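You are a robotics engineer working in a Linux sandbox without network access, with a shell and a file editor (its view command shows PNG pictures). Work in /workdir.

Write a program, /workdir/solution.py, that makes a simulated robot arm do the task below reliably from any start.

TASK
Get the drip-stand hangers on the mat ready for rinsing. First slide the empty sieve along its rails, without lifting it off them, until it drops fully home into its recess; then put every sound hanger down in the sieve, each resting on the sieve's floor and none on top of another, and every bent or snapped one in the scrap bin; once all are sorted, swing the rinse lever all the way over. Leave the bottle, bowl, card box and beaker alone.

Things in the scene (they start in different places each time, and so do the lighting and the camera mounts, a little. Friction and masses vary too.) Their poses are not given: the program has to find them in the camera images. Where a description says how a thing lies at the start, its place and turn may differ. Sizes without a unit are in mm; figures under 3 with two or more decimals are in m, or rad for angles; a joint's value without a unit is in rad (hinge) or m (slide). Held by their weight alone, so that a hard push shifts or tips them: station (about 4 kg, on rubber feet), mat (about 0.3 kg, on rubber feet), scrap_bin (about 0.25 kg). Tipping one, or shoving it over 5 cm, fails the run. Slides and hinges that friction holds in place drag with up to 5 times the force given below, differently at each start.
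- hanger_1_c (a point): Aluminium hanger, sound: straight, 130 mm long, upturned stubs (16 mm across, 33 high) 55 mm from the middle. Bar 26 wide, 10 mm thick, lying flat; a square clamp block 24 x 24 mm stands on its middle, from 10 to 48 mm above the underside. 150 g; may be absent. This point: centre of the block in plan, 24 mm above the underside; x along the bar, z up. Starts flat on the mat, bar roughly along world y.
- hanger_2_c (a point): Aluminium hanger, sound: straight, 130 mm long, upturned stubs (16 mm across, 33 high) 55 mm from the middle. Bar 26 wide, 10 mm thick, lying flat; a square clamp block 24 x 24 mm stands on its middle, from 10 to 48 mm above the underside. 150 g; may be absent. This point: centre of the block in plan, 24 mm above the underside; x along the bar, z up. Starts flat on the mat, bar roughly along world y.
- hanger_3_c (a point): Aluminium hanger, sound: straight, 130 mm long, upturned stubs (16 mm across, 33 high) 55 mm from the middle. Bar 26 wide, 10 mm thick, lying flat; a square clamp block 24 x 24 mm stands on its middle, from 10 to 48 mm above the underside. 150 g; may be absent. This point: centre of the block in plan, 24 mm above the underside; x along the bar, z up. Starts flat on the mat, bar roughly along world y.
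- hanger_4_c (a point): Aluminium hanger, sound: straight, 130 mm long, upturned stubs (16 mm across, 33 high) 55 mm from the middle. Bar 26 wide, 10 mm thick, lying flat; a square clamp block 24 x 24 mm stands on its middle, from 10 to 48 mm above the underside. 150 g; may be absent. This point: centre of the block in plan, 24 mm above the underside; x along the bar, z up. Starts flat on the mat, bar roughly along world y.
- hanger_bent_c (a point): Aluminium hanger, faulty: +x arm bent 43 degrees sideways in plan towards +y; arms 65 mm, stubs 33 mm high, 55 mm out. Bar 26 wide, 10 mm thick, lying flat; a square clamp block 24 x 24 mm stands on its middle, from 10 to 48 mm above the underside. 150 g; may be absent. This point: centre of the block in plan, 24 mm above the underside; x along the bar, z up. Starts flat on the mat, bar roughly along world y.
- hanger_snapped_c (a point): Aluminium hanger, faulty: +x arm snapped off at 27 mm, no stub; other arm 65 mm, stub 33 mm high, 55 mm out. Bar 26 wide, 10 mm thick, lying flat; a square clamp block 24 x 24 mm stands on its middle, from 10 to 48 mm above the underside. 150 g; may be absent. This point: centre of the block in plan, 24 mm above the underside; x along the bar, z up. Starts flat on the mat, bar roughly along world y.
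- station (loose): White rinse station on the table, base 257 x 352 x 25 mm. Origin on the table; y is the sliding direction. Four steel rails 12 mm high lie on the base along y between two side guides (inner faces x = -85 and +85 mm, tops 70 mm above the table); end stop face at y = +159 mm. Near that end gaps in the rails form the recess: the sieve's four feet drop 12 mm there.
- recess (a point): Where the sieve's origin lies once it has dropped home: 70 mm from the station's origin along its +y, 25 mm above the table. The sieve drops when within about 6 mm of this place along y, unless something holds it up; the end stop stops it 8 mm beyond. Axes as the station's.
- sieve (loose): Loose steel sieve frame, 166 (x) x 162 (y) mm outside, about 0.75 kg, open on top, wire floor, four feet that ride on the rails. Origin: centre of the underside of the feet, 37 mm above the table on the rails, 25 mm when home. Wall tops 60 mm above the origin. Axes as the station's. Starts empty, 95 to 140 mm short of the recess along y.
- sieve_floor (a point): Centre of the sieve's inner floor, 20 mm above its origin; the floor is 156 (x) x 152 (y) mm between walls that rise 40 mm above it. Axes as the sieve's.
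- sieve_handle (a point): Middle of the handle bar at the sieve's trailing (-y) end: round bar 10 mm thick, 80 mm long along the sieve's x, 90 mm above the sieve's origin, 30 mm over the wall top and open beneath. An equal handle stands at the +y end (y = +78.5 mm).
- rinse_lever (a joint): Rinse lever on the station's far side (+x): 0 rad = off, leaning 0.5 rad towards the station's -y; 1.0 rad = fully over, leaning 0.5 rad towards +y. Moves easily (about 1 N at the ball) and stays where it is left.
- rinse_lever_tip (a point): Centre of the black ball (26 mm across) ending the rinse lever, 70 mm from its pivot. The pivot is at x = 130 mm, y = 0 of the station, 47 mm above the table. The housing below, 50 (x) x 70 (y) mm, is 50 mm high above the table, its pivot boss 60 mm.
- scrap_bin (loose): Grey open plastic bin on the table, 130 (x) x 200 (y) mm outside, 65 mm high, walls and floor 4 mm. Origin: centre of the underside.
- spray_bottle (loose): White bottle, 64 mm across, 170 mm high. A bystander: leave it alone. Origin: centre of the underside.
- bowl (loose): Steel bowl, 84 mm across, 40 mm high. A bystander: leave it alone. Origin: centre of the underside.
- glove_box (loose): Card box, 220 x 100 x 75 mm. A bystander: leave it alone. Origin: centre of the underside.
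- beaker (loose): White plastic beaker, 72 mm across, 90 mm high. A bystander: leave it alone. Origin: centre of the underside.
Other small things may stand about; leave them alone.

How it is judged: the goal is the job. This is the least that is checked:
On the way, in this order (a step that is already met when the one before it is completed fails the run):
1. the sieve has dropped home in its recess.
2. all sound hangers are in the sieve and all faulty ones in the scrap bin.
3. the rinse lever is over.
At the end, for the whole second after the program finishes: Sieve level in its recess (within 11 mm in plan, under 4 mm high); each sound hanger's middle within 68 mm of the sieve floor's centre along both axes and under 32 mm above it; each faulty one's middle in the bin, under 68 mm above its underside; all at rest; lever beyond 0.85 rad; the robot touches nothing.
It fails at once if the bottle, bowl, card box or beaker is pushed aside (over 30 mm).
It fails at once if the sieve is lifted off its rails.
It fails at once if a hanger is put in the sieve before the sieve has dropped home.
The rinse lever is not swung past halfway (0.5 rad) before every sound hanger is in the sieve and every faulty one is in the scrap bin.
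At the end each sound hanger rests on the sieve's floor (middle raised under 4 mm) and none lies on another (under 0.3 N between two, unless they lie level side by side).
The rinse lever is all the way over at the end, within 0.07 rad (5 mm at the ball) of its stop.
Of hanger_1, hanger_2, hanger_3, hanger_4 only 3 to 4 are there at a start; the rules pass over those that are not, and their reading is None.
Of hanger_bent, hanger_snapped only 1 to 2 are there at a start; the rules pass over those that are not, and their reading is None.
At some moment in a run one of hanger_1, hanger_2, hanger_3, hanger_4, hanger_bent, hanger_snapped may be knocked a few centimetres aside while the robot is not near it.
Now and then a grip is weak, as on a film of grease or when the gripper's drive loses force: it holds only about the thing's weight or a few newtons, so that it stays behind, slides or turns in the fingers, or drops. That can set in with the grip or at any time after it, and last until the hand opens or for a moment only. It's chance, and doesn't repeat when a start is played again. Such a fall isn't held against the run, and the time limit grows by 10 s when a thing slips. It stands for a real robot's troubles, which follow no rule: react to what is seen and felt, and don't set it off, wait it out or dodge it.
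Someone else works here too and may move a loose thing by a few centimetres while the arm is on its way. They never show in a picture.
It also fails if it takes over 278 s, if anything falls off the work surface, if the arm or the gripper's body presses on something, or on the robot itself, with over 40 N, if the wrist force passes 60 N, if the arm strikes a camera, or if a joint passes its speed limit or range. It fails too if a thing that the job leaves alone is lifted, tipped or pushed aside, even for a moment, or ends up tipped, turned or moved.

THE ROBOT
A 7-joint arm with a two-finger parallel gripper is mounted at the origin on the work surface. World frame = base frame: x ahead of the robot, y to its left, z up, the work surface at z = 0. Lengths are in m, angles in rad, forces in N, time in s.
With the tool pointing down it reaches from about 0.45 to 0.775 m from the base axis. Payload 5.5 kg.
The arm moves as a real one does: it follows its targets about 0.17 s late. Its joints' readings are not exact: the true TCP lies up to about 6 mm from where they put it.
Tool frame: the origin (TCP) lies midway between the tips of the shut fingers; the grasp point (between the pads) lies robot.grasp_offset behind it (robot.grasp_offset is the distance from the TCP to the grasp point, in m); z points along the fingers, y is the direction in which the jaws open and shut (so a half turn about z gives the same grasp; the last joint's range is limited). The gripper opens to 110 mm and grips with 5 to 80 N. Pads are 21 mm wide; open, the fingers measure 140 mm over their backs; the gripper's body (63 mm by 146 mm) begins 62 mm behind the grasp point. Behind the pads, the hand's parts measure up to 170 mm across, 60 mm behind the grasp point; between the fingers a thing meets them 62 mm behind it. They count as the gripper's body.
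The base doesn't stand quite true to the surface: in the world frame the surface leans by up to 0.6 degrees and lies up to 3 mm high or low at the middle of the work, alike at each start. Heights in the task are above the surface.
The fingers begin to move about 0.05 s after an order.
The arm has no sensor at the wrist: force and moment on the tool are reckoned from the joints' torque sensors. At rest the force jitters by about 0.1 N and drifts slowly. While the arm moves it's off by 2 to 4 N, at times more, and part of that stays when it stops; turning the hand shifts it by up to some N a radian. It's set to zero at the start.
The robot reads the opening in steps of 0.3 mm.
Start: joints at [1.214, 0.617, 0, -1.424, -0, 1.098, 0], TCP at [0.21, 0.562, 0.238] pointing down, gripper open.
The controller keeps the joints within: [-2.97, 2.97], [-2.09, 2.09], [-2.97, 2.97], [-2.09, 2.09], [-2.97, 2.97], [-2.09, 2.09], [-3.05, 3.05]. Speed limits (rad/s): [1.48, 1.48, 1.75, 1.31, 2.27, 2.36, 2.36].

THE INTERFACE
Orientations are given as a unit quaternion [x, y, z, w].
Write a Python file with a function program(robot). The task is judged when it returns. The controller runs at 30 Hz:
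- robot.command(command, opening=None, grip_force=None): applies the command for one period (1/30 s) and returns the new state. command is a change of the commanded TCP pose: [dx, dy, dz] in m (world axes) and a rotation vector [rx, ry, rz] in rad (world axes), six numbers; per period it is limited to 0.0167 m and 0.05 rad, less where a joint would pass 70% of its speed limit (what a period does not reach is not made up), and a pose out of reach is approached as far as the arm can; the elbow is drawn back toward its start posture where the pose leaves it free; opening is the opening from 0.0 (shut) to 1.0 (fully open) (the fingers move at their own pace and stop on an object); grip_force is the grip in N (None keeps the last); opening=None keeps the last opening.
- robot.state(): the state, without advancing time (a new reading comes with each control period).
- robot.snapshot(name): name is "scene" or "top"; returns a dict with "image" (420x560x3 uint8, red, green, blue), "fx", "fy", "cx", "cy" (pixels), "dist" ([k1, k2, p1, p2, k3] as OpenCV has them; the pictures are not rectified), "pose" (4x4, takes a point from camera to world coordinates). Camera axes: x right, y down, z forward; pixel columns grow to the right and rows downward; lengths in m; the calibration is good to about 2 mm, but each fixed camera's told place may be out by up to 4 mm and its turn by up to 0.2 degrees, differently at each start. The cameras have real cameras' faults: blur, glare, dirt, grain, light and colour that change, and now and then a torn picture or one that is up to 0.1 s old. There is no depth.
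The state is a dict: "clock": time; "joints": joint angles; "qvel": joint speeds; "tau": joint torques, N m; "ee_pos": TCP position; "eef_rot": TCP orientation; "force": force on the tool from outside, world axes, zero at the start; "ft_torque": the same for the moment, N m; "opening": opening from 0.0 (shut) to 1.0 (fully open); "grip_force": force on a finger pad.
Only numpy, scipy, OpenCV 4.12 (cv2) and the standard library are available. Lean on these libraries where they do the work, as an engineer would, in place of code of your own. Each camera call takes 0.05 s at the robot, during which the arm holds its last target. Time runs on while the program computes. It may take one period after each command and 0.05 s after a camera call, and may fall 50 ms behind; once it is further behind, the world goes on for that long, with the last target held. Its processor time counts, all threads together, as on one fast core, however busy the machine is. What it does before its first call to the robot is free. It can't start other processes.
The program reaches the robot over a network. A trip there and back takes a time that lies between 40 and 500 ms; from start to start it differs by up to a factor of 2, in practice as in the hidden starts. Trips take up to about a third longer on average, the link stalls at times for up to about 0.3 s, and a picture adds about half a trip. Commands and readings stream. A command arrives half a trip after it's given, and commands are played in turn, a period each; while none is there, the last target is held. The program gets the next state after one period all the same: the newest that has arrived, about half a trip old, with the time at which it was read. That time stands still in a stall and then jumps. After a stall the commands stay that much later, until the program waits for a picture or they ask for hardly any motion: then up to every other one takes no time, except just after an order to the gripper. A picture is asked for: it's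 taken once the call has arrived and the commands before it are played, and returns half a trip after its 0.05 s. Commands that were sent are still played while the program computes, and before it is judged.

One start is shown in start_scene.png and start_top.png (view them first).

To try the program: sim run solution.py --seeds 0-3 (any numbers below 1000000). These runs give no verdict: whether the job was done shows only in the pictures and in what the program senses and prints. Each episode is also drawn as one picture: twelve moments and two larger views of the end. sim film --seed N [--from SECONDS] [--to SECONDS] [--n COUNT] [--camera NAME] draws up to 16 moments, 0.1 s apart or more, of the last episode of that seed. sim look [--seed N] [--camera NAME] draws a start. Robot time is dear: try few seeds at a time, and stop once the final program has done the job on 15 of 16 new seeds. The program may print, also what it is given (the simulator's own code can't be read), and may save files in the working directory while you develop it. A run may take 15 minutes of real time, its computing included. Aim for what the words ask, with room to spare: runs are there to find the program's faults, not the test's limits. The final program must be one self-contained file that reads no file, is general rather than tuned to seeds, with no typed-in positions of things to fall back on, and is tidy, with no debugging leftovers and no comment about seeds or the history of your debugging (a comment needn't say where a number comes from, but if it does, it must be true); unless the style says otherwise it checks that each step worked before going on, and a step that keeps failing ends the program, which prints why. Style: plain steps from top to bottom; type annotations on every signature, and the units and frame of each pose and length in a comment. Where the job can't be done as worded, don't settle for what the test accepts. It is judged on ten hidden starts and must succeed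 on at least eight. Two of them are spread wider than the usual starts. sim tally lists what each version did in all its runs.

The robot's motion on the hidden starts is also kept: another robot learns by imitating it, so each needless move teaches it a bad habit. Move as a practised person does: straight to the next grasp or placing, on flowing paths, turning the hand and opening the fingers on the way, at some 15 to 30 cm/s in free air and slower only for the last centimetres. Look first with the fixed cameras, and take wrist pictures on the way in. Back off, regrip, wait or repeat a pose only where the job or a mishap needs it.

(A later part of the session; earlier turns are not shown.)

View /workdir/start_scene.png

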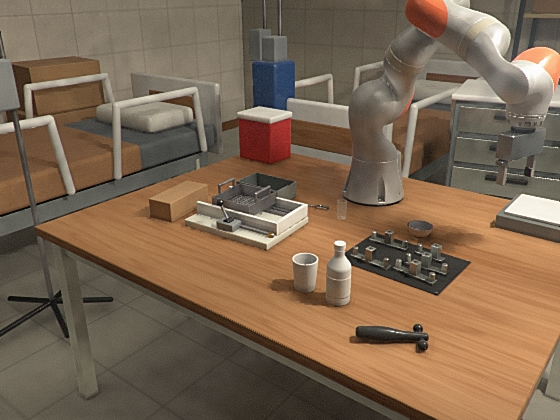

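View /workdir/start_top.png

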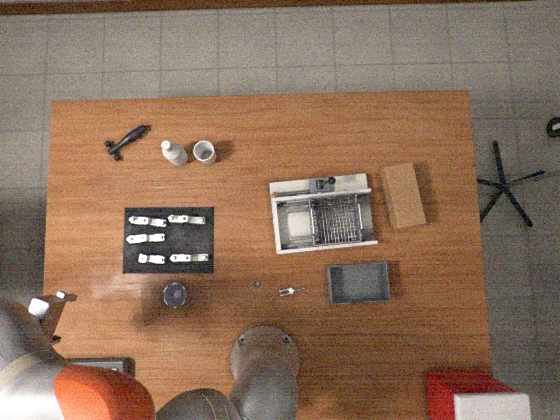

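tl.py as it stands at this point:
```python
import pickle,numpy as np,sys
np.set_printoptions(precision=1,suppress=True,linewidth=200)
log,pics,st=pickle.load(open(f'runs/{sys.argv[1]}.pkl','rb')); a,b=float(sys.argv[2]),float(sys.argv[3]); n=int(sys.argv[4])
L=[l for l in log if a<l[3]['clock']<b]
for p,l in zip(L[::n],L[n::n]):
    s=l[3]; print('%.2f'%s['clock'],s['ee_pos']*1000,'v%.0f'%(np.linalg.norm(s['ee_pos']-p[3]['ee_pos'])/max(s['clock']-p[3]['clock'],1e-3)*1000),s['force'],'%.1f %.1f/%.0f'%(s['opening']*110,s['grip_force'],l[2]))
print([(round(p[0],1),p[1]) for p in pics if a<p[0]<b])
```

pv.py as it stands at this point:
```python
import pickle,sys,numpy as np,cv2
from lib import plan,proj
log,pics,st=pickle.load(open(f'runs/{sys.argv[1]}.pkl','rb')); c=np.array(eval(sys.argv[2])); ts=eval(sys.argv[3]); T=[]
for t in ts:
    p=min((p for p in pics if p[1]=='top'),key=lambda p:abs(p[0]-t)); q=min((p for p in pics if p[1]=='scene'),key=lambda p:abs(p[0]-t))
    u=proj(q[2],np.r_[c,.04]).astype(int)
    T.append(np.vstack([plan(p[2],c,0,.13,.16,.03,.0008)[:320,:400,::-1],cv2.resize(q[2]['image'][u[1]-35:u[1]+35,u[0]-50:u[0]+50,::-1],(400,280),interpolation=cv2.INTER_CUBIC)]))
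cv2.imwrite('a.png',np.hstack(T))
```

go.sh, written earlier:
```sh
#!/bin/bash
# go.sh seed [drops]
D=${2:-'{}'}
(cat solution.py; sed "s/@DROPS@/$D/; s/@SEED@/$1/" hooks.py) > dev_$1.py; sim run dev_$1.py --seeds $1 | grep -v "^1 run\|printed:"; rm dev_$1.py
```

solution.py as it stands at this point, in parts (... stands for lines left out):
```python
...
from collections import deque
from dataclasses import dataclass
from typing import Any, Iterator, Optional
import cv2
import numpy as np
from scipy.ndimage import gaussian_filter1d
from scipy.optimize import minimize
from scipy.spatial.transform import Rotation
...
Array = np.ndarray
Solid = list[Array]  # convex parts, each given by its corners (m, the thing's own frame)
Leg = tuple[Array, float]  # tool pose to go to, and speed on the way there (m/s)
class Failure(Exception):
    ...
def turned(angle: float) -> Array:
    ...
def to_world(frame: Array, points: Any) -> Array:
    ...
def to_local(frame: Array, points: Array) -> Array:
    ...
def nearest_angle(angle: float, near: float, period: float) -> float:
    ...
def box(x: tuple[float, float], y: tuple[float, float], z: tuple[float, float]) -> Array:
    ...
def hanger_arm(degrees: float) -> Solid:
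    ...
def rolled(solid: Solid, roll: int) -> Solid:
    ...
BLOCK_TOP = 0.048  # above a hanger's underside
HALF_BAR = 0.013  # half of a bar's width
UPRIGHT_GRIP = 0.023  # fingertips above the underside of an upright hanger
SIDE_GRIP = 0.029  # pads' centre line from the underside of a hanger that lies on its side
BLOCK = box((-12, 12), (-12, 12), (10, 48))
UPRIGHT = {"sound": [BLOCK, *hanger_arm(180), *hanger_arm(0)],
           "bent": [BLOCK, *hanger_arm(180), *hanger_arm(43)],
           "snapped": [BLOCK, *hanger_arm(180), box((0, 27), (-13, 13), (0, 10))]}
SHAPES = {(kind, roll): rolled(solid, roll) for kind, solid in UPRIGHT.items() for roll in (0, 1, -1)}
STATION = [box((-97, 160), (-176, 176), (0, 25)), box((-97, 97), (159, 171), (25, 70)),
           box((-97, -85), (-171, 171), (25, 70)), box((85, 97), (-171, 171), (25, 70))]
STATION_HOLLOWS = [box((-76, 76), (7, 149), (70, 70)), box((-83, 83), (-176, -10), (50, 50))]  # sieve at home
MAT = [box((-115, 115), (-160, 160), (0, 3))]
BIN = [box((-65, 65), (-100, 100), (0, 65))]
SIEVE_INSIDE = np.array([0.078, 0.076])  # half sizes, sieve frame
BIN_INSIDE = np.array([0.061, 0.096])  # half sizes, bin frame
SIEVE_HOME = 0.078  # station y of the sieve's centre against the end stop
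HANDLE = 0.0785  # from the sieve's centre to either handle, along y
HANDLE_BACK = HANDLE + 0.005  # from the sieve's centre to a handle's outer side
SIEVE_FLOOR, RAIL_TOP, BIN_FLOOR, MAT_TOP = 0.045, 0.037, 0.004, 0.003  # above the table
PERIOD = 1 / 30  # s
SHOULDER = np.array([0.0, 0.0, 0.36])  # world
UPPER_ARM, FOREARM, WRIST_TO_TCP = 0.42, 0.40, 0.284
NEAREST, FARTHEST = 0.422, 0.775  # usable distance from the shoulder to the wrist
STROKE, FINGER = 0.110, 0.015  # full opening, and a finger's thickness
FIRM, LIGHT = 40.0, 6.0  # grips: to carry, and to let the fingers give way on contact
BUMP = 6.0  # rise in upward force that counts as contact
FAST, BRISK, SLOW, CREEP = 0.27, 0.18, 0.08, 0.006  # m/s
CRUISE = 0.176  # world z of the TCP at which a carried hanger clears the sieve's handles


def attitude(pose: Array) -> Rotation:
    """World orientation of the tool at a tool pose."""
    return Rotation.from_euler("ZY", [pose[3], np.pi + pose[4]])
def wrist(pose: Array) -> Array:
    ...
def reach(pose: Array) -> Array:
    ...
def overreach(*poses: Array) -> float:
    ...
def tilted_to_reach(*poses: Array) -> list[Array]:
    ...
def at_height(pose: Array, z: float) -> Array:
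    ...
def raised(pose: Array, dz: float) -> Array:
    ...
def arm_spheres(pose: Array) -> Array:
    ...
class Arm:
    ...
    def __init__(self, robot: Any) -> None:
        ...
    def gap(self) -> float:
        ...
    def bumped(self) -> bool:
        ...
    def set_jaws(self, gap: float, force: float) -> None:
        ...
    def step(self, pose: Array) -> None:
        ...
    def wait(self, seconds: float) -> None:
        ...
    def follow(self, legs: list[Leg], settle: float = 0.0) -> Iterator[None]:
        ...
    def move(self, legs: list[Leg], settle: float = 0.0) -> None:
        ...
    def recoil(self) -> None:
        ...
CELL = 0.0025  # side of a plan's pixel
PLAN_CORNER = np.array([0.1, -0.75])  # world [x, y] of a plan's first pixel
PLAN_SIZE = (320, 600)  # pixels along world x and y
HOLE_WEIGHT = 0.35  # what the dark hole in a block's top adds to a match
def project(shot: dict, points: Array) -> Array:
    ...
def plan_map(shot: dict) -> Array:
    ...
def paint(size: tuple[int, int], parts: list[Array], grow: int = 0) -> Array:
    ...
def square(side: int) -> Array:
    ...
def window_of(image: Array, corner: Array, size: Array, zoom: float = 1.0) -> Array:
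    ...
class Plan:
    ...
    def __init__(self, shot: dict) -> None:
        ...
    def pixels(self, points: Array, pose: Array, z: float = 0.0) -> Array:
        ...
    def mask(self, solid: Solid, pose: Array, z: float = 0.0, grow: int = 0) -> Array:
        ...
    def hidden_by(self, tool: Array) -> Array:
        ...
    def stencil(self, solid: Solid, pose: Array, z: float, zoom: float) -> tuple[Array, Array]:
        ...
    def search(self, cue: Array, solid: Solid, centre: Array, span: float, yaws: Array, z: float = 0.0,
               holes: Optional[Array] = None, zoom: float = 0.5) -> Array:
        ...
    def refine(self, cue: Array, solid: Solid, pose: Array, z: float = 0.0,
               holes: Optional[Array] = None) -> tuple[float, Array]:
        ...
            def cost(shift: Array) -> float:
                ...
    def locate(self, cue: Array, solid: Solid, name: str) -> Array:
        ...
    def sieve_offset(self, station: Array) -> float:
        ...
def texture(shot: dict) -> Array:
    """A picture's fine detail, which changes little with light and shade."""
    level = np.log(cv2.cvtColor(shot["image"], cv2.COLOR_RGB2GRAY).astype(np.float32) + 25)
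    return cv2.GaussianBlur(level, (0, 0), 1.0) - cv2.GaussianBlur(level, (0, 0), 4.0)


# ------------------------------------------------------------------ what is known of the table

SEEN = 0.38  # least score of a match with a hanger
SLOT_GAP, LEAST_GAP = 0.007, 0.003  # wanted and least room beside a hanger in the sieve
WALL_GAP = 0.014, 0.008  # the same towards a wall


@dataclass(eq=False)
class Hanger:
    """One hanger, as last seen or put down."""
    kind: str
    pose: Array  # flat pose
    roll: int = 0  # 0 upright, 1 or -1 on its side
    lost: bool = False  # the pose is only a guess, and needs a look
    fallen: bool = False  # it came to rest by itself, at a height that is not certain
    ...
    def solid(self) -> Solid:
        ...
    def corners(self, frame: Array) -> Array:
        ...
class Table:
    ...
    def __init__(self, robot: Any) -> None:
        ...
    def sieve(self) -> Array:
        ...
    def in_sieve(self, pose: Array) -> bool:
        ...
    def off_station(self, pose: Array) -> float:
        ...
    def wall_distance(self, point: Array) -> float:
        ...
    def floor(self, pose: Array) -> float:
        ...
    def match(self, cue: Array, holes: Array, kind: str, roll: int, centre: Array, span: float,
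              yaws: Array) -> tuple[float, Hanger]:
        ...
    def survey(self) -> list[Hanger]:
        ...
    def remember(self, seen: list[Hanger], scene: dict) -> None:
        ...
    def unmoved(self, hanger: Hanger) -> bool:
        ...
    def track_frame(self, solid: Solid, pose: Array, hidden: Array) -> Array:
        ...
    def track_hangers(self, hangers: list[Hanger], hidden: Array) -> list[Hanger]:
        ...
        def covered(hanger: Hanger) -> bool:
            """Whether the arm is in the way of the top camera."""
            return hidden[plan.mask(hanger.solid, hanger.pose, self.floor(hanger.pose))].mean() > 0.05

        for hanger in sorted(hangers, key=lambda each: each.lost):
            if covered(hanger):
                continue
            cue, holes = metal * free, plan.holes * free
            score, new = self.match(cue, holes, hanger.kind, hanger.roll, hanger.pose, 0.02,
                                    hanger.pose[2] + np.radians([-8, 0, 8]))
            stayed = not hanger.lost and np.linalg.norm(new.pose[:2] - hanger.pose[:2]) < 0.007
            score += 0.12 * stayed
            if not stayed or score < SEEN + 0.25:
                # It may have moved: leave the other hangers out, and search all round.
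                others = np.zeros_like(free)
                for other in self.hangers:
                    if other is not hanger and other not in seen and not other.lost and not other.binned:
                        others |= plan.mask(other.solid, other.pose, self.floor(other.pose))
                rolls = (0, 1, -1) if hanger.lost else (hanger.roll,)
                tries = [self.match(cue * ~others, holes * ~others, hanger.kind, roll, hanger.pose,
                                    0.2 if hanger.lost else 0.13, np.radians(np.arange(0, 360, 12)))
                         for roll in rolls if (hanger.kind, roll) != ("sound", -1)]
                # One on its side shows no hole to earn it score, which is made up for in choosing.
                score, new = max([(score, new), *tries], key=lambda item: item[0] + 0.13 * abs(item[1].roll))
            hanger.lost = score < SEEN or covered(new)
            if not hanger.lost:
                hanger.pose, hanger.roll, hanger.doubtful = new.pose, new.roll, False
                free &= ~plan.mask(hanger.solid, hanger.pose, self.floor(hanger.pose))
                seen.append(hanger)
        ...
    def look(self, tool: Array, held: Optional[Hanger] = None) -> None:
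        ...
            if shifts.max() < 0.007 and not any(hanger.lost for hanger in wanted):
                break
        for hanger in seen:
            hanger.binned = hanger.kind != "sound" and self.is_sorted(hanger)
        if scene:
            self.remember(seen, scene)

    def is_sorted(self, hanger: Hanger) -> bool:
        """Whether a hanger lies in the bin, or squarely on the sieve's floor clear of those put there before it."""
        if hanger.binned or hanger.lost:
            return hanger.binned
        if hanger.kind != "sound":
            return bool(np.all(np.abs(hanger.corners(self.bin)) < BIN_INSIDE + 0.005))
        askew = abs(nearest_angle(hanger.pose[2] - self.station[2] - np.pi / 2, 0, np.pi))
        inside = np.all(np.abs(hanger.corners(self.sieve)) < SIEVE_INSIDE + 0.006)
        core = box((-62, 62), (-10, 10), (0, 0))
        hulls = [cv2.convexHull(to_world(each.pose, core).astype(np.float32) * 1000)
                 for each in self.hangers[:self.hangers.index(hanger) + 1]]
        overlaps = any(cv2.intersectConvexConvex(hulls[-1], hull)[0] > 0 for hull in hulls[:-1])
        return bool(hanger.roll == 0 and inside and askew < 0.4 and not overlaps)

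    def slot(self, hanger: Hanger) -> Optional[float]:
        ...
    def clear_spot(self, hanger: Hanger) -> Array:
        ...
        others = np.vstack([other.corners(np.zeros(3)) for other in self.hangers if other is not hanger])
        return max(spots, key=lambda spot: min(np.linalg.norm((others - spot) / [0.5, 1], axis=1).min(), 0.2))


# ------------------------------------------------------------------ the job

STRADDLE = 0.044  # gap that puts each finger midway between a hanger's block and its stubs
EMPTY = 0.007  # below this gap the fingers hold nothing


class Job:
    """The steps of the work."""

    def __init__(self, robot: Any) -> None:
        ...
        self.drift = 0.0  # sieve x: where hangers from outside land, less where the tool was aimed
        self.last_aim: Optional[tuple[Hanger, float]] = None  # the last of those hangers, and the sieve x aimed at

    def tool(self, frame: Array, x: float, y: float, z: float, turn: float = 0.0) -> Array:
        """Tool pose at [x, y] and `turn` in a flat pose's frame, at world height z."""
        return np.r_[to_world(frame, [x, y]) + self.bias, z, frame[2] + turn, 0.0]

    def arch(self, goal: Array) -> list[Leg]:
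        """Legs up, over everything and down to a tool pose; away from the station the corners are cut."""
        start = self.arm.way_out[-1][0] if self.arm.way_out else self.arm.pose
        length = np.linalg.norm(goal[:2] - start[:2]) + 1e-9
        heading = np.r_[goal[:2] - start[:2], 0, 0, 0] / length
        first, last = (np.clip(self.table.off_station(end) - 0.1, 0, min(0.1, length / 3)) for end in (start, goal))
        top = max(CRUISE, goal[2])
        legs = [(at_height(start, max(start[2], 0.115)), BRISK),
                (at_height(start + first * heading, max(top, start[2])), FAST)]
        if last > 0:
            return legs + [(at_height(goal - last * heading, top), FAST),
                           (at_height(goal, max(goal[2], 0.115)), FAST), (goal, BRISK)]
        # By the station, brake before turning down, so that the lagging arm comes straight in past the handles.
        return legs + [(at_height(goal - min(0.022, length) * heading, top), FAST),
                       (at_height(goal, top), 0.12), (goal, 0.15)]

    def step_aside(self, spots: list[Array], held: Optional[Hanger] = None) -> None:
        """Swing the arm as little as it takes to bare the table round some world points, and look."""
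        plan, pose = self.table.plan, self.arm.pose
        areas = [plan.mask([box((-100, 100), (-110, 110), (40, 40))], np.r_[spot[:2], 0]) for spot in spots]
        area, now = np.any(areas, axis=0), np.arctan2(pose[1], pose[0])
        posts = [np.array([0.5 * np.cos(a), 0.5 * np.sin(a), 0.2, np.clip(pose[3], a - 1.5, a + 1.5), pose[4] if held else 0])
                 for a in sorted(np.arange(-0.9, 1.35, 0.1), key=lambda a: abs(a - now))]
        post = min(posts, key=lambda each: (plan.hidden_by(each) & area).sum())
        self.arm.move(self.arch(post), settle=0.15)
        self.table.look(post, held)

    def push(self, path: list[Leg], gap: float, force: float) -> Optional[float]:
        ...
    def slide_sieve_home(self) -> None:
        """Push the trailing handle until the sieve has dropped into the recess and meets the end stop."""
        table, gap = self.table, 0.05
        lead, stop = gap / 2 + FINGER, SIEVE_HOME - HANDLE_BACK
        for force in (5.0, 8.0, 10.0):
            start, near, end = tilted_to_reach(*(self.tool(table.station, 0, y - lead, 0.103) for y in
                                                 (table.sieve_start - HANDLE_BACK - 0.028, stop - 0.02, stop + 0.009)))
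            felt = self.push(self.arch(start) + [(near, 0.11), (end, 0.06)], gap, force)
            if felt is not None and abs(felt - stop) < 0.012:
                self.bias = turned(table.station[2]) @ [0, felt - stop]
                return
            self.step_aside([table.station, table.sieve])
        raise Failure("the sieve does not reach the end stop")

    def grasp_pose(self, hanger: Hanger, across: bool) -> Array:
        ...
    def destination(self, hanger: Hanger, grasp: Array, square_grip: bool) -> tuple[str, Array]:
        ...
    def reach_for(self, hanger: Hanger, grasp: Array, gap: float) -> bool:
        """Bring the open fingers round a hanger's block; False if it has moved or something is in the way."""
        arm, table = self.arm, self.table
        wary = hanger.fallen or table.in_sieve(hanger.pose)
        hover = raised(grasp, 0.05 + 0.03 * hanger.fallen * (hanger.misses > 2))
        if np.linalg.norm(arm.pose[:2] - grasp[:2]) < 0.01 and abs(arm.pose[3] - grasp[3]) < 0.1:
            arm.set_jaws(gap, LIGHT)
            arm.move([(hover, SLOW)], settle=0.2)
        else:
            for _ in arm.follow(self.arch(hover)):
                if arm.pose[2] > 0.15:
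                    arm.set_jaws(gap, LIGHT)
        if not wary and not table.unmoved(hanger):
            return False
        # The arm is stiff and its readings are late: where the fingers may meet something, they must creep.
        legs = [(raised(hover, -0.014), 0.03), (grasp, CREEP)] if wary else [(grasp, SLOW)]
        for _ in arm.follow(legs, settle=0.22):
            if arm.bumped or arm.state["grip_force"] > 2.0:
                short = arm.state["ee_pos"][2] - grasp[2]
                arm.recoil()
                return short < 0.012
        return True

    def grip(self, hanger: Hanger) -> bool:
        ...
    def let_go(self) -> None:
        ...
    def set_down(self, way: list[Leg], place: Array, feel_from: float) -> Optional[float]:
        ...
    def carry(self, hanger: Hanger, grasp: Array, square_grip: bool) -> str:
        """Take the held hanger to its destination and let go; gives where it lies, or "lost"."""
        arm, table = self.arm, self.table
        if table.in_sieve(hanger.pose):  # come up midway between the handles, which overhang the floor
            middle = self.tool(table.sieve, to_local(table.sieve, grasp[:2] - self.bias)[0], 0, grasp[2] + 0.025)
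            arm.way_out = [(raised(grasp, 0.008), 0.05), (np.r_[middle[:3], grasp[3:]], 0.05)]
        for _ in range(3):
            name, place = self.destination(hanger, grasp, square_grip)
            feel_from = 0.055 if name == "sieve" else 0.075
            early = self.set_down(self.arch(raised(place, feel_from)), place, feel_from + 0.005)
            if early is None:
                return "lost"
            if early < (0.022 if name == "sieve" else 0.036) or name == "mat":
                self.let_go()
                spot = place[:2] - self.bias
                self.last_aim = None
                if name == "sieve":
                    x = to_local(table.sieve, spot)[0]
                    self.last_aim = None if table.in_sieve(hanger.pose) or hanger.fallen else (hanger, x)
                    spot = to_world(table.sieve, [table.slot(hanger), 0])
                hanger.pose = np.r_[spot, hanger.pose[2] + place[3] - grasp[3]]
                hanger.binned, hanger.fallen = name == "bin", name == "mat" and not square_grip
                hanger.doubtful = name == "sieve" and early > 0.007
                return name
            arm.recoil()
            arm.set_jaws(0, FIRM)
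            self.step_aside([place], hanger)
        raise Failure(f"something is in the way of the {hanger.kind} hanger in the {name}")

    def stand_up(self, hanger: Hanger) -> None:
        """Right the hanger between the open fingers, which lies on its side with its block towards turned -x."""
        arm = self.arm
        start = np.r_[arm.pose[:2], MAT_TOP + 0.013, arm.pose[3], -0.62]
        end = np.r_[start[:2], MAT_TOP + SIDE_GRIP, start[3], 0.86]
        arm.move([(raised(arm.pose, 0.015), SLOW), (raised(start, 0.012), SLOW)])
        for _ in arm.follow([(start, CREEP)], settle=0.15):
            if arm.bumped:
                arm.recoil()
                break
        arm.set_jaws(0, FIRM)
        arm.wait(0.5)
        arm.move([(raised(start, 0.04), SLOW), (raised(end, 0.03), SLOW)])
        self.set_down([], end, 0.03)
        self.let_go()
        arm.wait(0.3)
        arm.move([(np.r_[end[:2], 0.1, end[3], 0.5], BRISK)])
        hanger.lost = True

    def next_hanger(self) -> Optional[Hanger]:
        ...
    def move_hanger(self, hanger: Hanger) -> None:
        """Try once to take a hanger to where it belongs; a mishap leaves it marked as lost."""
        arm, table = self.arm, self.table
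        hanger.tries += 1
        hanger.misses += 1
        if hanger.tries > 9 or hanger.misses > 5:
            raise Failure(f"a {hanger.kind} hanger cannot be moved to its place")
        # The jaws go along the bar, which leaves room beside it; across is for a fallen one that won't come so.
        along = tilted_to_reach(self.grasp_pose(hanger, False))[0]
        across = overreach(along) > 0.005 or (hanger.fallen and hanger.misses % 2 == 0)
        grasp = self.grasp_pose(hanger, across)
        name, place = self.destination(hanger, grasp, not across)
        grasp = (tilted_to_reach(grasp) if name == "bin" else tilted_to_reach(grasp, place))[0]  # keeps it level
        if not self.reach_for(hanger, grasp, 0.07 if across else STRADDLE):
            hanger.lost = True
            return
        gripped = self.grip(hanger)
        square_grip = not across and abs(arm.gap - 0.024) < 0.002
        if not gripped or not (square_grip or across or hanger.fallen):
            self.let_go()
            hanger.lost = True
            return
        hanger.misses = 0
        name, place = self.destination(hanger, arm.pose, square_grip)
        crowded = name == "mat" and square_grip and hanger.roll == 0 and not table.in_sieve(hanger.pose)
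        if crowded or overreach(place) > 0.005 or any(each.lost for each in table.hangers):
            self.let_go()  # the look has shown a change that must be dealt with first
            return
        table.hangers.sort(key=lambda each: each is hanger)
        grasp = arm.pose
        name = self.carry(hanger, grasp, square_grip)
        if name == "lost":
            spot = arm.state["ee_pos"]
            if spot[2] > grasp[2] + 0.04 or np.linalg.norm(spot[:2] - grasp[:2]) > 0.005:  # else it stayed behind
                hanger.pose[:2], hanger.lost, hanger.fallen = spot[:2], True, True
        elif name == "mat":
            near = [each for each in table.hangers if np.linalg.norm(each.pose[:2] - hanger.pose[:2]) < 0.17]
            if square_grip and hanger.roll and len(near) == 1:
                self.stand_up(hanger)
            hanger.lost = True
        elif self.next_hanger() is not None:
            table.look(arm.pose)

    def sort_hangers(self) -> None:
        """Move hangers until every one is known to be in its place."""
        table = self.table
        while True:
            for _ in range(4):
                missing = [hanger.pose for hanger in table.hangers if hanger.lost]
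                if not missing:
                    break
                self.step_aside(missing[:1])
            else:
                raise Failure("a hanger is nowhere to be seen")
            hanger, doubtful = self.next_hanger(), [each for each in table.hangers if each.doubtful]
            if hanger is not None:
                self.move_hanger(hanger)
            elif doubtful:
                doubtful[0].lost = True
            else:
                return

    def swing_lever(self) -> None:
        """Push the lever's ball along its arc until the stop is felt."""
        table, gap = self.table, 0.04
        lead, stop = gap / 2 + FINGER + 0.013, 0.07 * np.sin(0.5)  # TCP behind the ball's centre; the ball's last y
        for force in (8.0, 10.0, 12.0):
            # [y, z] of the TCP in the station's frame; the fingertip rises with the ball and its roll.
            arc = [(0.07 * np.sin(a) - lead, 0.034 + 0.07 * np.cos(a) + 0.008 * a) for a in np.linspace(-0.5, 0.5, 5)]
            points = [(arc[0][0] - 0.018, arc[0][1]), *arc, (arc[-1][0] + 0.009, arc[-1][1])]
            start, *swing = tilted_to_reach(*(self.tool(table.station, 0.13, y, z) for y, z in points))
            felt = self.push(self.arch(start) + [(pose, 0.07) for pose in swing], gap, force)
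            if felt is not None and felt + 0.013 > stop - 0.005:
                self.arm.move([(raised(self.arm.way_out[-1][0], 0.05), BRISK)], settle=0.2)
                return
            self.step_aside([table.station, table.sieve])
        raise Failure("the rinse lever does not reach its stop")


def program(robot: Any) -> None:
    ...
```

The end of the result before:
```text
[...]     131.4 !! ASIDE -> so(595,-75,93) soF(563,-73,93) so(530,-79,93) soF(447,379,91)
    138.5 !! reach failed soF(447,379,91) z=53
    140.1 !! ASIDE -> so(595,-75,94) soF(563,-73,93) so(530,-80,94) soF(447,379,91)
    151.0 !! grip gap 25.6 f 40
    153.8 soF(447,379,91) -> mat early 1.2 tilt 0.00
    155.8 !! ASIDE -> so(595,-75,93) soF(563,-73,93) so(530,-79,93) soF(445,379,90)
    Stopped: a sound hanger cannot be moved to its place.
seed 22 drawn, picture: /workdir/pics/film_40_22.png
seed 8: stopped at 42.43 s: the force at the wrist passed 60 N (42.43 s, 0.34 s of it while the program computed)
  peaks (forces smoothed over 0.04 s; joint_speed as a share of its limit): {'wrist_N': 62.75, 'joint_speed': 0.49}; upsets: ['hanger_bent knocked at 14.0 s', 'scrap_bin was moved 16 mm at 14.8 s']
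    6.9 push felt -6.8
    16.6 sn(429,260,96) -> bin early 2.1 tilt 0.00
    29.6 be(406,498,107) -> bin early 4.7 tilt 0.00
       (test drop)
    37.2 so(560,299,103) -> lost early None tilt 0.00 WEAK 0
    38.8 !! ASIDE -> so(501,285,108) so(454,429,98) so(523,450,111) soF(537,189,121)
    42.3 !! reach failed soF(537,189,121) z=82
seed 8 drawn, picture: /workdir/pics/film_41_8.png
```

```bash
cd /workdir; python3 tl.py 20 18.6 20 2; python3 tl.py 8 41.5 43 2;  python3 tl.py 22 61.9 63 2; python3 tl.py 22 75 81.5 8; python3 pv.py 20 "(.38,-.17)" "[16.3]"; cp a.png b.png;python3 pv.py 8 "(.53,.19)" "[38.8]"; cp a.png c.png; python3 pv.py 22 "(.46,.15)" "[55.9]";cp a.png d.png; python3 pv.py 22 "(.46,.39)" "[83.3]"; python3 -c "
import cv2,numpy as np; cv2.imwrite('a.png',np.hstack([cv2.imread(n+'.png') for n in 'bcda']))"
```

View /workdir/a.png

```text
18.71 [ 392.  -168.7   96.2] v21 [ 5.5 -1.2  3. ] 44.1 0.0/6
18.77 [ 392.1 -168.7   95.4] v11 [ 5.1 -0.9  3.2] 44.1 0.0/6
18.84 [ 392.1 -168.7   94.6] v13 [ 5.5 -0.5  2.9] 44.1 0.0/6
18.91 [ 392.1 -168.7   93.3] v19 [ 5.5 -0.6  2.2] 44.1 0.0/6
18.98 [ 392.1 -168.7   91.7] v24 [ 6.2 -0.4  2.1] 44.1 0.0/6
19.04 [ 392.1 -168.7   89.9] v27 [ 6.2 -0.3  1.8] 44.1 0.0/6
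19.11 [ 392.1 -168.7   88. ] v29 [ 5.7 -0.7  2.3] 44.1 0.0/6
19.18 [ 392.1 -168.7   86. ] v29 [ 5.9 -0.8  1.6] 44.1 0.0/6
[]
41.60 [537.3 187.3 122.1] v147 [-1.9  3.3  0.1] 44.1 0.0/6
41.66 [537.3 187.3 113.4] v148 [-2.8  4.   0.6] 44.1 0.0/6
41.72 [537.3 187.4 105. ] v145 [-2.   3.3  0.8] 44.1 0.0/6
41.80 [537.3 187.4  94.1] v131 [-2.3  3.5  0.2] 44.1 0.0/6
41.85 [537.2 187.4  88.7] v108 [-0.5  3.7 -0.9] 44.1 0.0/6
41.93 [537.1 187.4  82.1] v80 [-1.8  3.5 -0.3] 44.1 0.0/6
41.98 [537.1 187.4  79.6] v49 [-1.3  2.9  0.6] 44.1 0.0/6
42.07 [537.1 187.4  77.4] v27 [-1.3  2.8  1.3] 44.1 0.2/6
42.13 [537.2 187.4  76.6] v12 [-1.   3.1  5.4] 44.1 1.5/6
42.19 [537.4 187.4  76. ] v11 [-0.2  3.1 10.3] 44.1 3.2/6
42.27 [537.8 187.5  75. ] v15 [ 1.5  0.9 23.3] 44.1 8.9/6
42.33 [538.5 187.6  74. ] v18 [ 3.7 -0.5 43.2] 44.1 16.6/6
[]
61.98 [477.4 146.9  47.8] v6 [-1.3  1.4  1.9] 44.1 0.0/6
62.04 [477.4 146.9  47.4] v6 [-1.   1.4  1.4] 44.1 0.0/6
62.10 [477.4 146.9  47.1] v6 [-0.7  1.3  1.5] 44.1 0.0/6
62.17 [477.4 146.9  46.6] v6 [-0.9  1.5  1. ] 44.1 0.0/6
62.25 [477.4 146.9  46.2] v6 [-1.   1.6  1.4] 44.1 0.0/6
62.31 [477.4 146.8  45.9] v6 [-0.7  0.6  4.9] 44.1 1.7/6
62.38 [477.5 146.9  45.6] v5 [-2.   0.9 18.8] 44.1 8.6/6
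62.44 [477.7 146.9  45.5] v3 [-5.3 -0.  34.5] 44.1 16.5/6
62.52 [477.8 146.9  45.5] v1 [-5.8 -0.4 32.8] 44.1 16.0/6
62.58 [477.5 146.9  46.6] v19 [-1.9  1.5  0.1] 44.1 0.0/6
62.65 [477.4 146.9  49.1] v34 [-1.9  1.3 -0.2] 44.1 0.0/6
62.71 [477.4 146.9  50.7] v27 [-1.8  1.5 -0.5] 44.1 0.0/6
62.77 [477.4 146.9  52.8] v32 [-0.8  1.6 -1.4] 44.1 0.0/6
62.84 [477.3 146.9  56.5] v54 [-1.7  0.6 -2.6] 44.1 0.0/6
62.91 [477.3 146.8  62.3] v88 [ 0.1  0.5 -2.4] 44.1 0.0/6
62.98 [477.4 146.9  70.5] v122 [-0.4  1.6 -2.6] 44.1 0.0/6
[]
75.28 [477.  149.5  26.1] v0 [0.8 0.7 0.7] 25.6 39.9/40
75.55 [476.9 149.5  36.7] v39 [ 1.4  1.6 -3.8] 25.6 39.9/40
75.83 [477.2 149.8  78.7] v153 [ 1.7  1.4 -2.5] 25.6 40.0/40
76.09 [475.9 161.4 130.8] v200 [ 1.4  0.9 -1.2] 25.6 39.9/40
76.35 [473.  183.8 169.4] v173 [ 1.5  2.8 -1.2] 25.6 39.9/40
76.62 [471.2 196.  175.7] v50 [ 1.4  2.1 -1. ] 25.6 39.9/40
76.88 [470.  205.6 176. ] v38 [ 0.   0.5 -0.6] 25.6 39.9/40
77.15 [468.8 215.5 176. ] v37 [ 1.3 -0.5  0.7] 25.6 39.9/40
77.42 [467.6 225.3 176. ] v37 [-0.8  0.3 -0.7] 25.6 39.9/40
77.67 [466.4 234.8 176. ] v37 [-0.7  1.  -0.6] 25.6 39.9/40
77.95 [465.1 244.9 175.9] v37 [-0.1 -0.7 -1.4] 25.6 39.9/40
78.22 [463.9 254.8 176. ] v37 [-0.6 -0.3 -0.7] 25.6 39.9/40
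78.48 [462.7 264.6 176. ] v37 [-1.  -0.9 -1.2] 25.6 39.9/40
78.75 [461.4 274.5 176. ] v37 [ 0.5 -1.4 -0.8] 25.6 39.9/40
79.03 [460.2 284.6 176. ] v37 [ 0.1 -1.6 -0.3] 25.6 39.9/40
79.28 [459.  294.  175.7] v38 [-0.5 -3.  -1. ] 25.6 39.9/40
79.56 [456.  321.8 159. ] v115 [ 1.4 -2.5  1.2] 25.6 39.9/40
79.83 [450.6 362.2 123.6] v202 [-1.3 -1.7  0.3] 25.9 5.6/6
80.08 [448.8 375.8  96.7] v121 [-0.  -0.9 -0.6] 25.9 6.0/6
80.34 [448.6 377.2  76.2] v77 [-1.   0.3  0.8] 25.9 6.0/6
80.62 [448.6 377.3  56.4] v70 [ 0.3 -0.4 -0.2] 25.9 6.0/6
80.88 [448.6 377.2  40.2] v62 [ 0.9  0.3 -0.5] 25.9 6.0/6
81.16 [448.6 377.2  28.4] v43 [ 0.  -0.6  0.1] 25.9 6.0/6
81.42 [448.9 377.5  23.9] v18 [-0.8 -0.3 12.2] 25.9 6.0/6
[]
```

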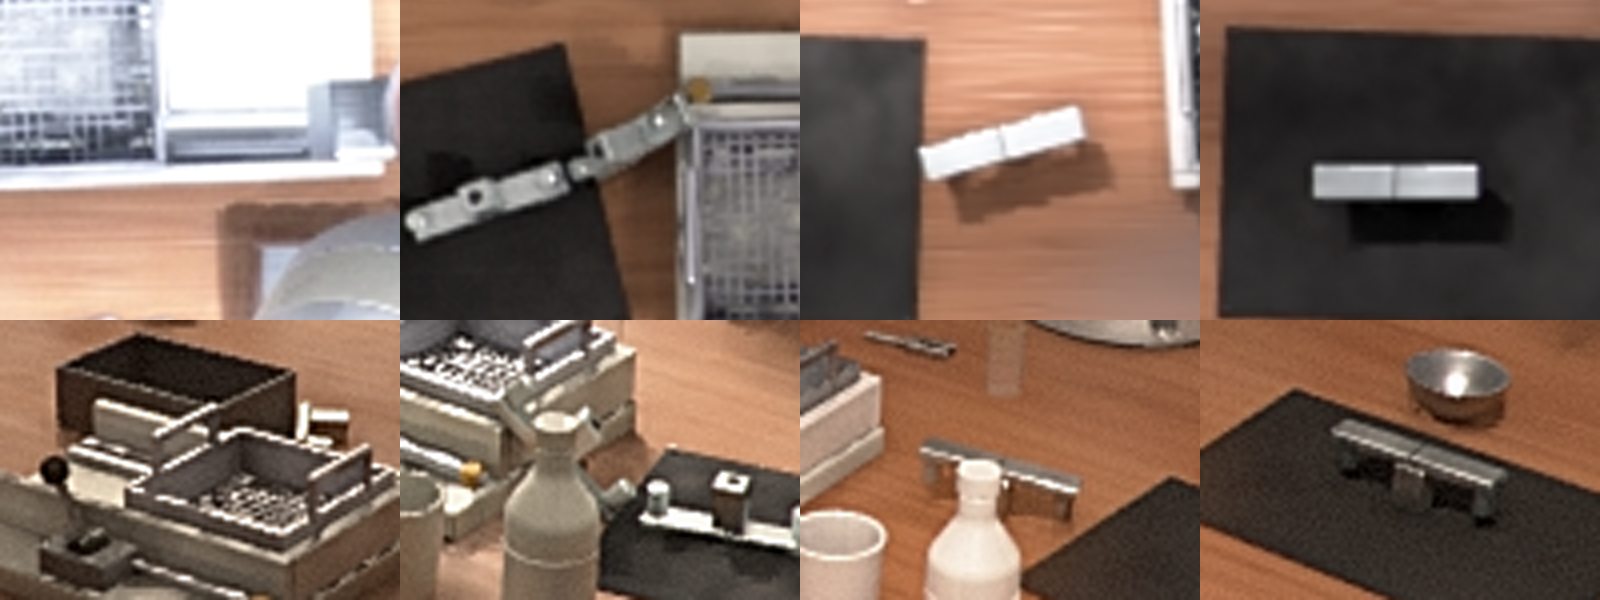

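```bash
cd /workdir; python3 - <<'E'
s=open('solution.py').read()
def R(a,b):
    global s
    assert a in s,a
    s=s.replace(a,b)
def B(a,b,c):
    global s
    i=s.index(a); j=s.index(b,i); s=s[:i]+c+s[j:]
R("0.08, 0.006  # m/s","0.08, 0.0045  # m/s")
R("fallen: bool = False  # it came to rest by itself, at a height that is not certain","fallen: bool = False  # it came to rest by itself, and may be leaning or upside down")
B("    def is_sorted","    def slot",'''    def lies_free(self, hanger: Hanger, others: list[Hanger]) -> bool:
        """Whether a hanger's outline crosses neither a wall nor one of these others."""
        def core(thing: Hanger) -> Array:
            """Its outline in plan (mm, world), a little shrunk."""
            corners = to_world(thing.pose, np.vstack(thing.solid) * [0.95, 0.78, 1])
            return cv2.convexHull(corners.astype(np.float32) * 1000)

        if any(cv2.intersectConvexConvex(core(hanger), core(other))[0] > 0 for other in others):
            return False
        if self.in_sieve(hanger.pose):
            return bool(np.all(np.abs(hanger.corners(self.sieve)) < SIEVE_INSIDE + 0.006))
        return self.off_station(hanger.pose) > 0 and min(map(self.wall_distance, hanger.corners(np.zeros(3)))) > 0.008

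    def lies_flat(self, hanger: Hanger, score: float) -> bool:
        """Whether a hanger just matched with this score is surely flat on its underside or its side."""
        top = self.plan.pixels(np.array([[0, 0, BLOCK_TOP]]), hanger.pose, self.floor(hanger.pose))[0]
        clear = score > 0.5 and (hanger.roll != 0 or cv2.getRectSubPix(self.plan.holes, (3, 3), tuple(top)).max() > 0.5)
        return clear and self.lies_free(hanger, [each for each in self.hangers if each is not hanger and not each.lost])

    def is_sorted(self, hanger: Hanger) -> bool:
        """Whether a hanger lies in the bin, or squarely on the sieve's floor clear of those put there before it."""
        if hanger.binned or hanger.lost:
            return hanger.binned
        if hanger.kind != "sound":
            return bool(np.all(np.abs(hanger.corners(self.bin)) < BIN_INSIDE + 0.005))
        askew = abs(nearest_angle(hanger.pose[2] - self.station[2] - np.pi / 2, 0, np.pi))
        return (self.in_sieve(hanger.pose) and hanger.roll == 0 and not hanger.fallen and askew < 0.4
                and self.lies_free(hanger, self.hangers[:self.hangers.index(hanger)]))

''')
R('''                free &= ~plan.mask(hanger.solid, hanger.pose, self.floor(hanger.pose))
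''','''                hanger.fallen = hanger.fallen and not self.lies_flat(hanger, score)
                free &= ~plan.mask(hanger.solid, hanger.pose, self.floor(hanger.pose))
''')
R("return self.off_station(hanger.pose) > 0 and min(map(self.wall_distance, hanger.corners(np.zeros(3)))) > 0.008",
  "corners = hanger.corners(np.zeros(3))\n        return min(map(self.off_station, corners)) > 0 and min(map(self.wall_distance, corners)) > 0.008")
B("    def step_aside","    def push",'''    def step_aside(self, spot: Array, span: float, held: Optional[Hanger] = None) -> None:
        """Swing the arm as little as it takes to bare the table within `span` of a world point, and look."""
        plan, pose = self.table.plan, self.arm.pose
        area = plan.mask([box((-1000, 1000), (-1000, 1000), (0, 0)) * span], np.r_[spot[:2], 0], 0.04)
        bearings = sorted(np.arange(-0.9, 1.35, 0.1), key=lambda a: abs(a - np.arctan2(pose[1], pose[0])))
        posts = [np.array([0.5 * np.cos(a), 0.5 * np.sin(a), 0.2, np.clip(pose[3], a - 1.5, a + 1.5),
                           pose[4] if held else 0.0]) for a in bearings]
        post = min(posts, key=lambda each: (plan.hidden_by(each) & area).sum())
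        self.arm.move(self.arch(post), settle=0.15)
        self.table.look(post, held)

''')
R("self.step_aside([table.station, table.sieve])","self.step_aside(table.station, 0.2)")
R("self.step_aside([place], hanger)","self.step_aside(place, 0.12, hanger)")
B("            for _ in range(4):\n                missing","            else:\n                raise Failure(\"a hanger is nowhere",'''            for widen in (0.0, 0.04, 0.08, 0.12):
                missing = next((hanger for hanger in table.hangers if hanger.lost), None)
                if missing is None:
                    break
                self.step_aside(missing.pose, widen + (0.19 if missing.fallen else 0.11))
''')
B("        wary = hanger.fallen","        if np.linalg.norm(arm.pose[:2] - grasp[:2]) < 0.01",'''        wary = hanger.fallen or table.in_sieve(hanger.pose)
        hover = at_height(grasp, table.floor(hanger.pose) + (0.095 if hanger.fallen else 0.058 if wary else 0.073))
''')
B("        legs = [(raised(hover, -0.014)","        return True",'''        for _ in arm.follow([(grasp, CREEP if wary else SLOW)], settle=0.22):
            if arm.bumped or arm.state["grip_force"] > 1.0:
                short = arm.state["ee_pos"][2] - grasp[2]
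                arm.recoil()
                return short < 0.012
''')
R('''    def arch(self, goal: Array) -> list[Leg]:
        """Legs up, over everything and down to a tool pose; away from the station the corners are cut."""''','''    def arch(self, goal: Array, top: float = CRUISE) -> list[Leg]:
        """Legs up, across at world height `top` and down to a tool pose; away from the station corners are cut."""''')
R("top = max(CRUISE, goal[2])","top = max(top, goal[2])")
R('''            early = self.set_down(self.arch(raised(place, feel_from)), place, feel_from + 0.005)
''','''            way = self.arch(raised(place, feel_from), CRUISE + 0.04 * hanger.fallen)
            early = self.set_down(way, place, feel_from + 0.005)
''')
R('''            feel_from = 0.055 if name == "sieve" else 0.075
''','''            feel_from = 0.055 if name == "sieve" else 0.075 + 0.03 * hanger.fallen
''')
R('''                hanger.binned, hanger.fallen = name == "bin", name == "mat" and not square_grip
''','''                hanger.binned, hanger.fallen = name == "bin", hanger.fallen and name == "mat"
''')
R('''        across = overreach(along) > 0.005 or (hanger.fallen and hanger.misses % 2 == 0)
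''','''        across = overreach(along) > 0.005 or (hanger.fallen and hanger.misses % 2 != table.in_sieve(hanger.pose))
''')
R("across is for a fallen one that won't come so.","a fallen one is tried both ways in turn.")
R("EMPTY = 0.007 ","EMPTY = 0.014 ")
R("# below this gap the fingers hold nothing","# below this gap the fingers hold no block or bar")
R('''        table.hangers.sort(key=lambda each: each is hanger)
        grasp = arm.pose
''','''        table.hangers.sort(key=lambda each: each is hanger)
        grasp, width = arm.pose, arm.gap
''')
R('''                self.stand_up(hanger)
            hanger.lost = True
''','''                self.stand_up()
            elif across and abs(width - 2 * HALF_BAR) < 0.001:  # the bar is on top
                self.tip_over()
                hanger.fallen = True
            elif across and abs(width - 0.024) < 0.001:  # the block is on top
                hanger.fallen = False
            hanger.lost = True
''')
R("def stand_up(self, hanger: Hanger)","def stand_up(self)")
R('''        arm.move([(np.r_[end[:2], 0.1, end[3], 0.5], BRISK)])
        hanger.lost = True
''','''        arm.way_out = [(np.r_[end[:2], 0.1, end[3], 0.5], BRISK)]

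    def tip_over(self) -> None:
        """Topple the upside-down hanger between the open fingers on to its side, by a push at its bar."""
        arm = self.arm
        start, across = at_height(arm.pose, MAT_TOP + 0.036), turned(arm.pose[3]) @ [0, 0.055]
        arm.set_jaws(0.07, FIRM)
        arm.move([(start, SLOW), (start + np.r_[across * np.sign(-across[0]), 0, 0, 0], SLOW)])
''')
R('''        arm.move([(raised(arm.pose, 0.015), SLOW), (raised(start, 0.012), SLOW)])
''','''        arm.move([(raised(arm.pose, 0.015), SLOW), (raised(start, 0.006), SLOW)])
''')
R("start = np.r_[arm.pose[:2], MAT_TOP + 0.013, arm.pose[3], -0.62]","start = np.r_[arm.pose[:2], MAT_TOP + 0.012, arm.pose[3], -0.62]")
open('solution.py','w').write(s)
E
sed -i 's/hanger.binned, hanger.fallen = name == "bin", hanger.fallen and name == "mat"/hanger.binned, hanger.fallen = name == "bin", hanger.fallen and name == "mat"/' solution.py
./go.sh 20 '{1:0.35,3:0.0,5:0.13}'; ./go.sh 22 '{3:-0.115,5:0.3}'; ./go.sh 8 '{3:0.12,5:0.16}'
```

```text
seed 20: ran (79.38 s, 0.3 s of it while the program computed)
  peaks (forces smoothed over 0.04 s; joint_speed as a share of its limit): {'wrist_N': 24.04, 'joint_speed': 0.53}; upsets: ['scrap_bin was moved 26 mm at 4.5 s']
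    7.7 push felt -4.7
       (test drop)
    14.6 sn(425,268,96) -> lost early None tilt 0.00 WEAK 0
    16.2 !! ASIDE -> so(495,282,86) so(490,436,98) so(424,422,89) so(551,439,87) snr(308,-125,113)
    24.5 snr(308,-125,113) -> bin early 2.3 tilt 0.38
       (test drop)
    31.7 so(551,439,87) -> lost early None tilt 0.00 WEAK 0
    38.3 so(551,439,87) -> sieve early 12.6 tilt 0.00 x=51 drift 0.0
       (test drop)
    44.4 so(495,282,86) -> lost early None tilt 0.00 WEAK 0
    46.2 !! ASIDE -> so(489,435,98) so(424,422,89) so(515,-48,92) so(489,127,87)
    55.5 so(489,435,98) -> sieve early 3.3 tilt 0.00 x=22 drift 5.1
    63.3 so(489,127,87) -> sieve early 2.9 tilt 0.00 x=-12 drift 4.9
    72.7 so(424,422,89) -> sieve early 4.0 tilt 0.04 x=-47 drift 2.5
    77.0 push felt 19.4
seed 20 drawn, picture: /workdir/pics/film_42_20.png
seed 22: ran (73.04 s, 0.42 s of it while the program computed)
  peaks (forces smoothed over 0.04 s; joint_speed as a share of its limit): {'wrist_N': 17.12, 'joint_speed': 0.53}
    7.2 push felt -7.5
    18.4 sn(515,458,91) -> bin early 4.3 tilt 0.00
    28.2 so(519,302,93) -> sieve early 6.8 tilt 0.00 WEAK 12 x=51 drift 0.0
       (test drop)
    33.6 so(445,298,95) -> lost early None tilt 0.00 WEAK 3
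    39.9 so(445,298,95) -> sieve early 2.8 tilt 0.00 x=20 drift 2.3
       (test drop)
    47.6 so(383,454,88) -> lost early None tilt 0.00 WEAK 0
    49.3 !! ASIDE -> so(379,303,88) so(595,-75,93) so(560,-77,93) so(468,137,91)
    57.3 so(468,137,91) -> sieve early 4.9 tilt 0.00 x=-14 drift 1.5
    66.1 so(379,303,88) -> sieve early 3.2 tilt 0.00 x=-47 drift 1.0
    70.6 push felt 20.7
seed 22 drawn, picture: /workdir/pics/film_43_22.png
seed 8: ran (135.48 s, 0.66 s of it while the program computed)
  peaks (forces smoothed over 0.04 s; joint_speed as a share of its limit): {'wrist_N': 53.1, 'joint_speed': 0.57}; upsets: ['hanger_bent knocked at 14.0 s', 'scrap_bin was moved 16 mm at 14.8 s']
    6.9 push felt -6.9
    16.6 sn(429,260,96) -> bin early 2.1 tilt 0.00
    29.6 be(406,498,107) -> bin early 4.7 tilt 0.00
       (test drop)
    37.2 so(560,299,103) -> lost early None tilt 0.00 WEAK 0
    39.0 !! ASIDE -> so(501,285,108) so(454,429,98) so(523,450,111) soF(532,188,127)
    58.8 !! grip gap 18.5 f 64
    65.0 soF(532,188,127) -> mat early 1.7 tilt 0.00
    67.2 !! ASIDE -> so(501,285,108) so(454,429,98) so(523,450,111) so(407,316,291)
       (test drop)
    73.9 so(523,450,111) -> lost early None tilt 0.00 WEAK 0
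    75.7 !! ASIDE -> so(500,285,107) so(454,429,98) so(407,316,291) sor(598,266,134)
    83.6 so(500,285,107) -> sieve early 2.2 tilt 0.00 x=51 drift 0.0
    92.5 so(454,429,98) -> sieve early 3.3 tilt 0.00 x=19 drift 1.1
    100.5 so(407,316,291) -> sieve early 4.0 tilt 0.00 WEAK 11 x=-13 drift 2.7
    109.2 sor(598,266,133) -> mat early -2.2 tilt -0.12
    117.4 !! stood up, early -1.3
    120.2 !! ASIDE -> so(529,32,90) so(497,32,90) so(462,31,271) so(474,354,-0)
    128.8 so(474,354,-0) -> sieve early 2.8 tilt 0.00 x=-47 drift 1.6
    133.1 push felt 20.3
seed 8 drawn, picture: /workdir/pics/film_44_8.png
```

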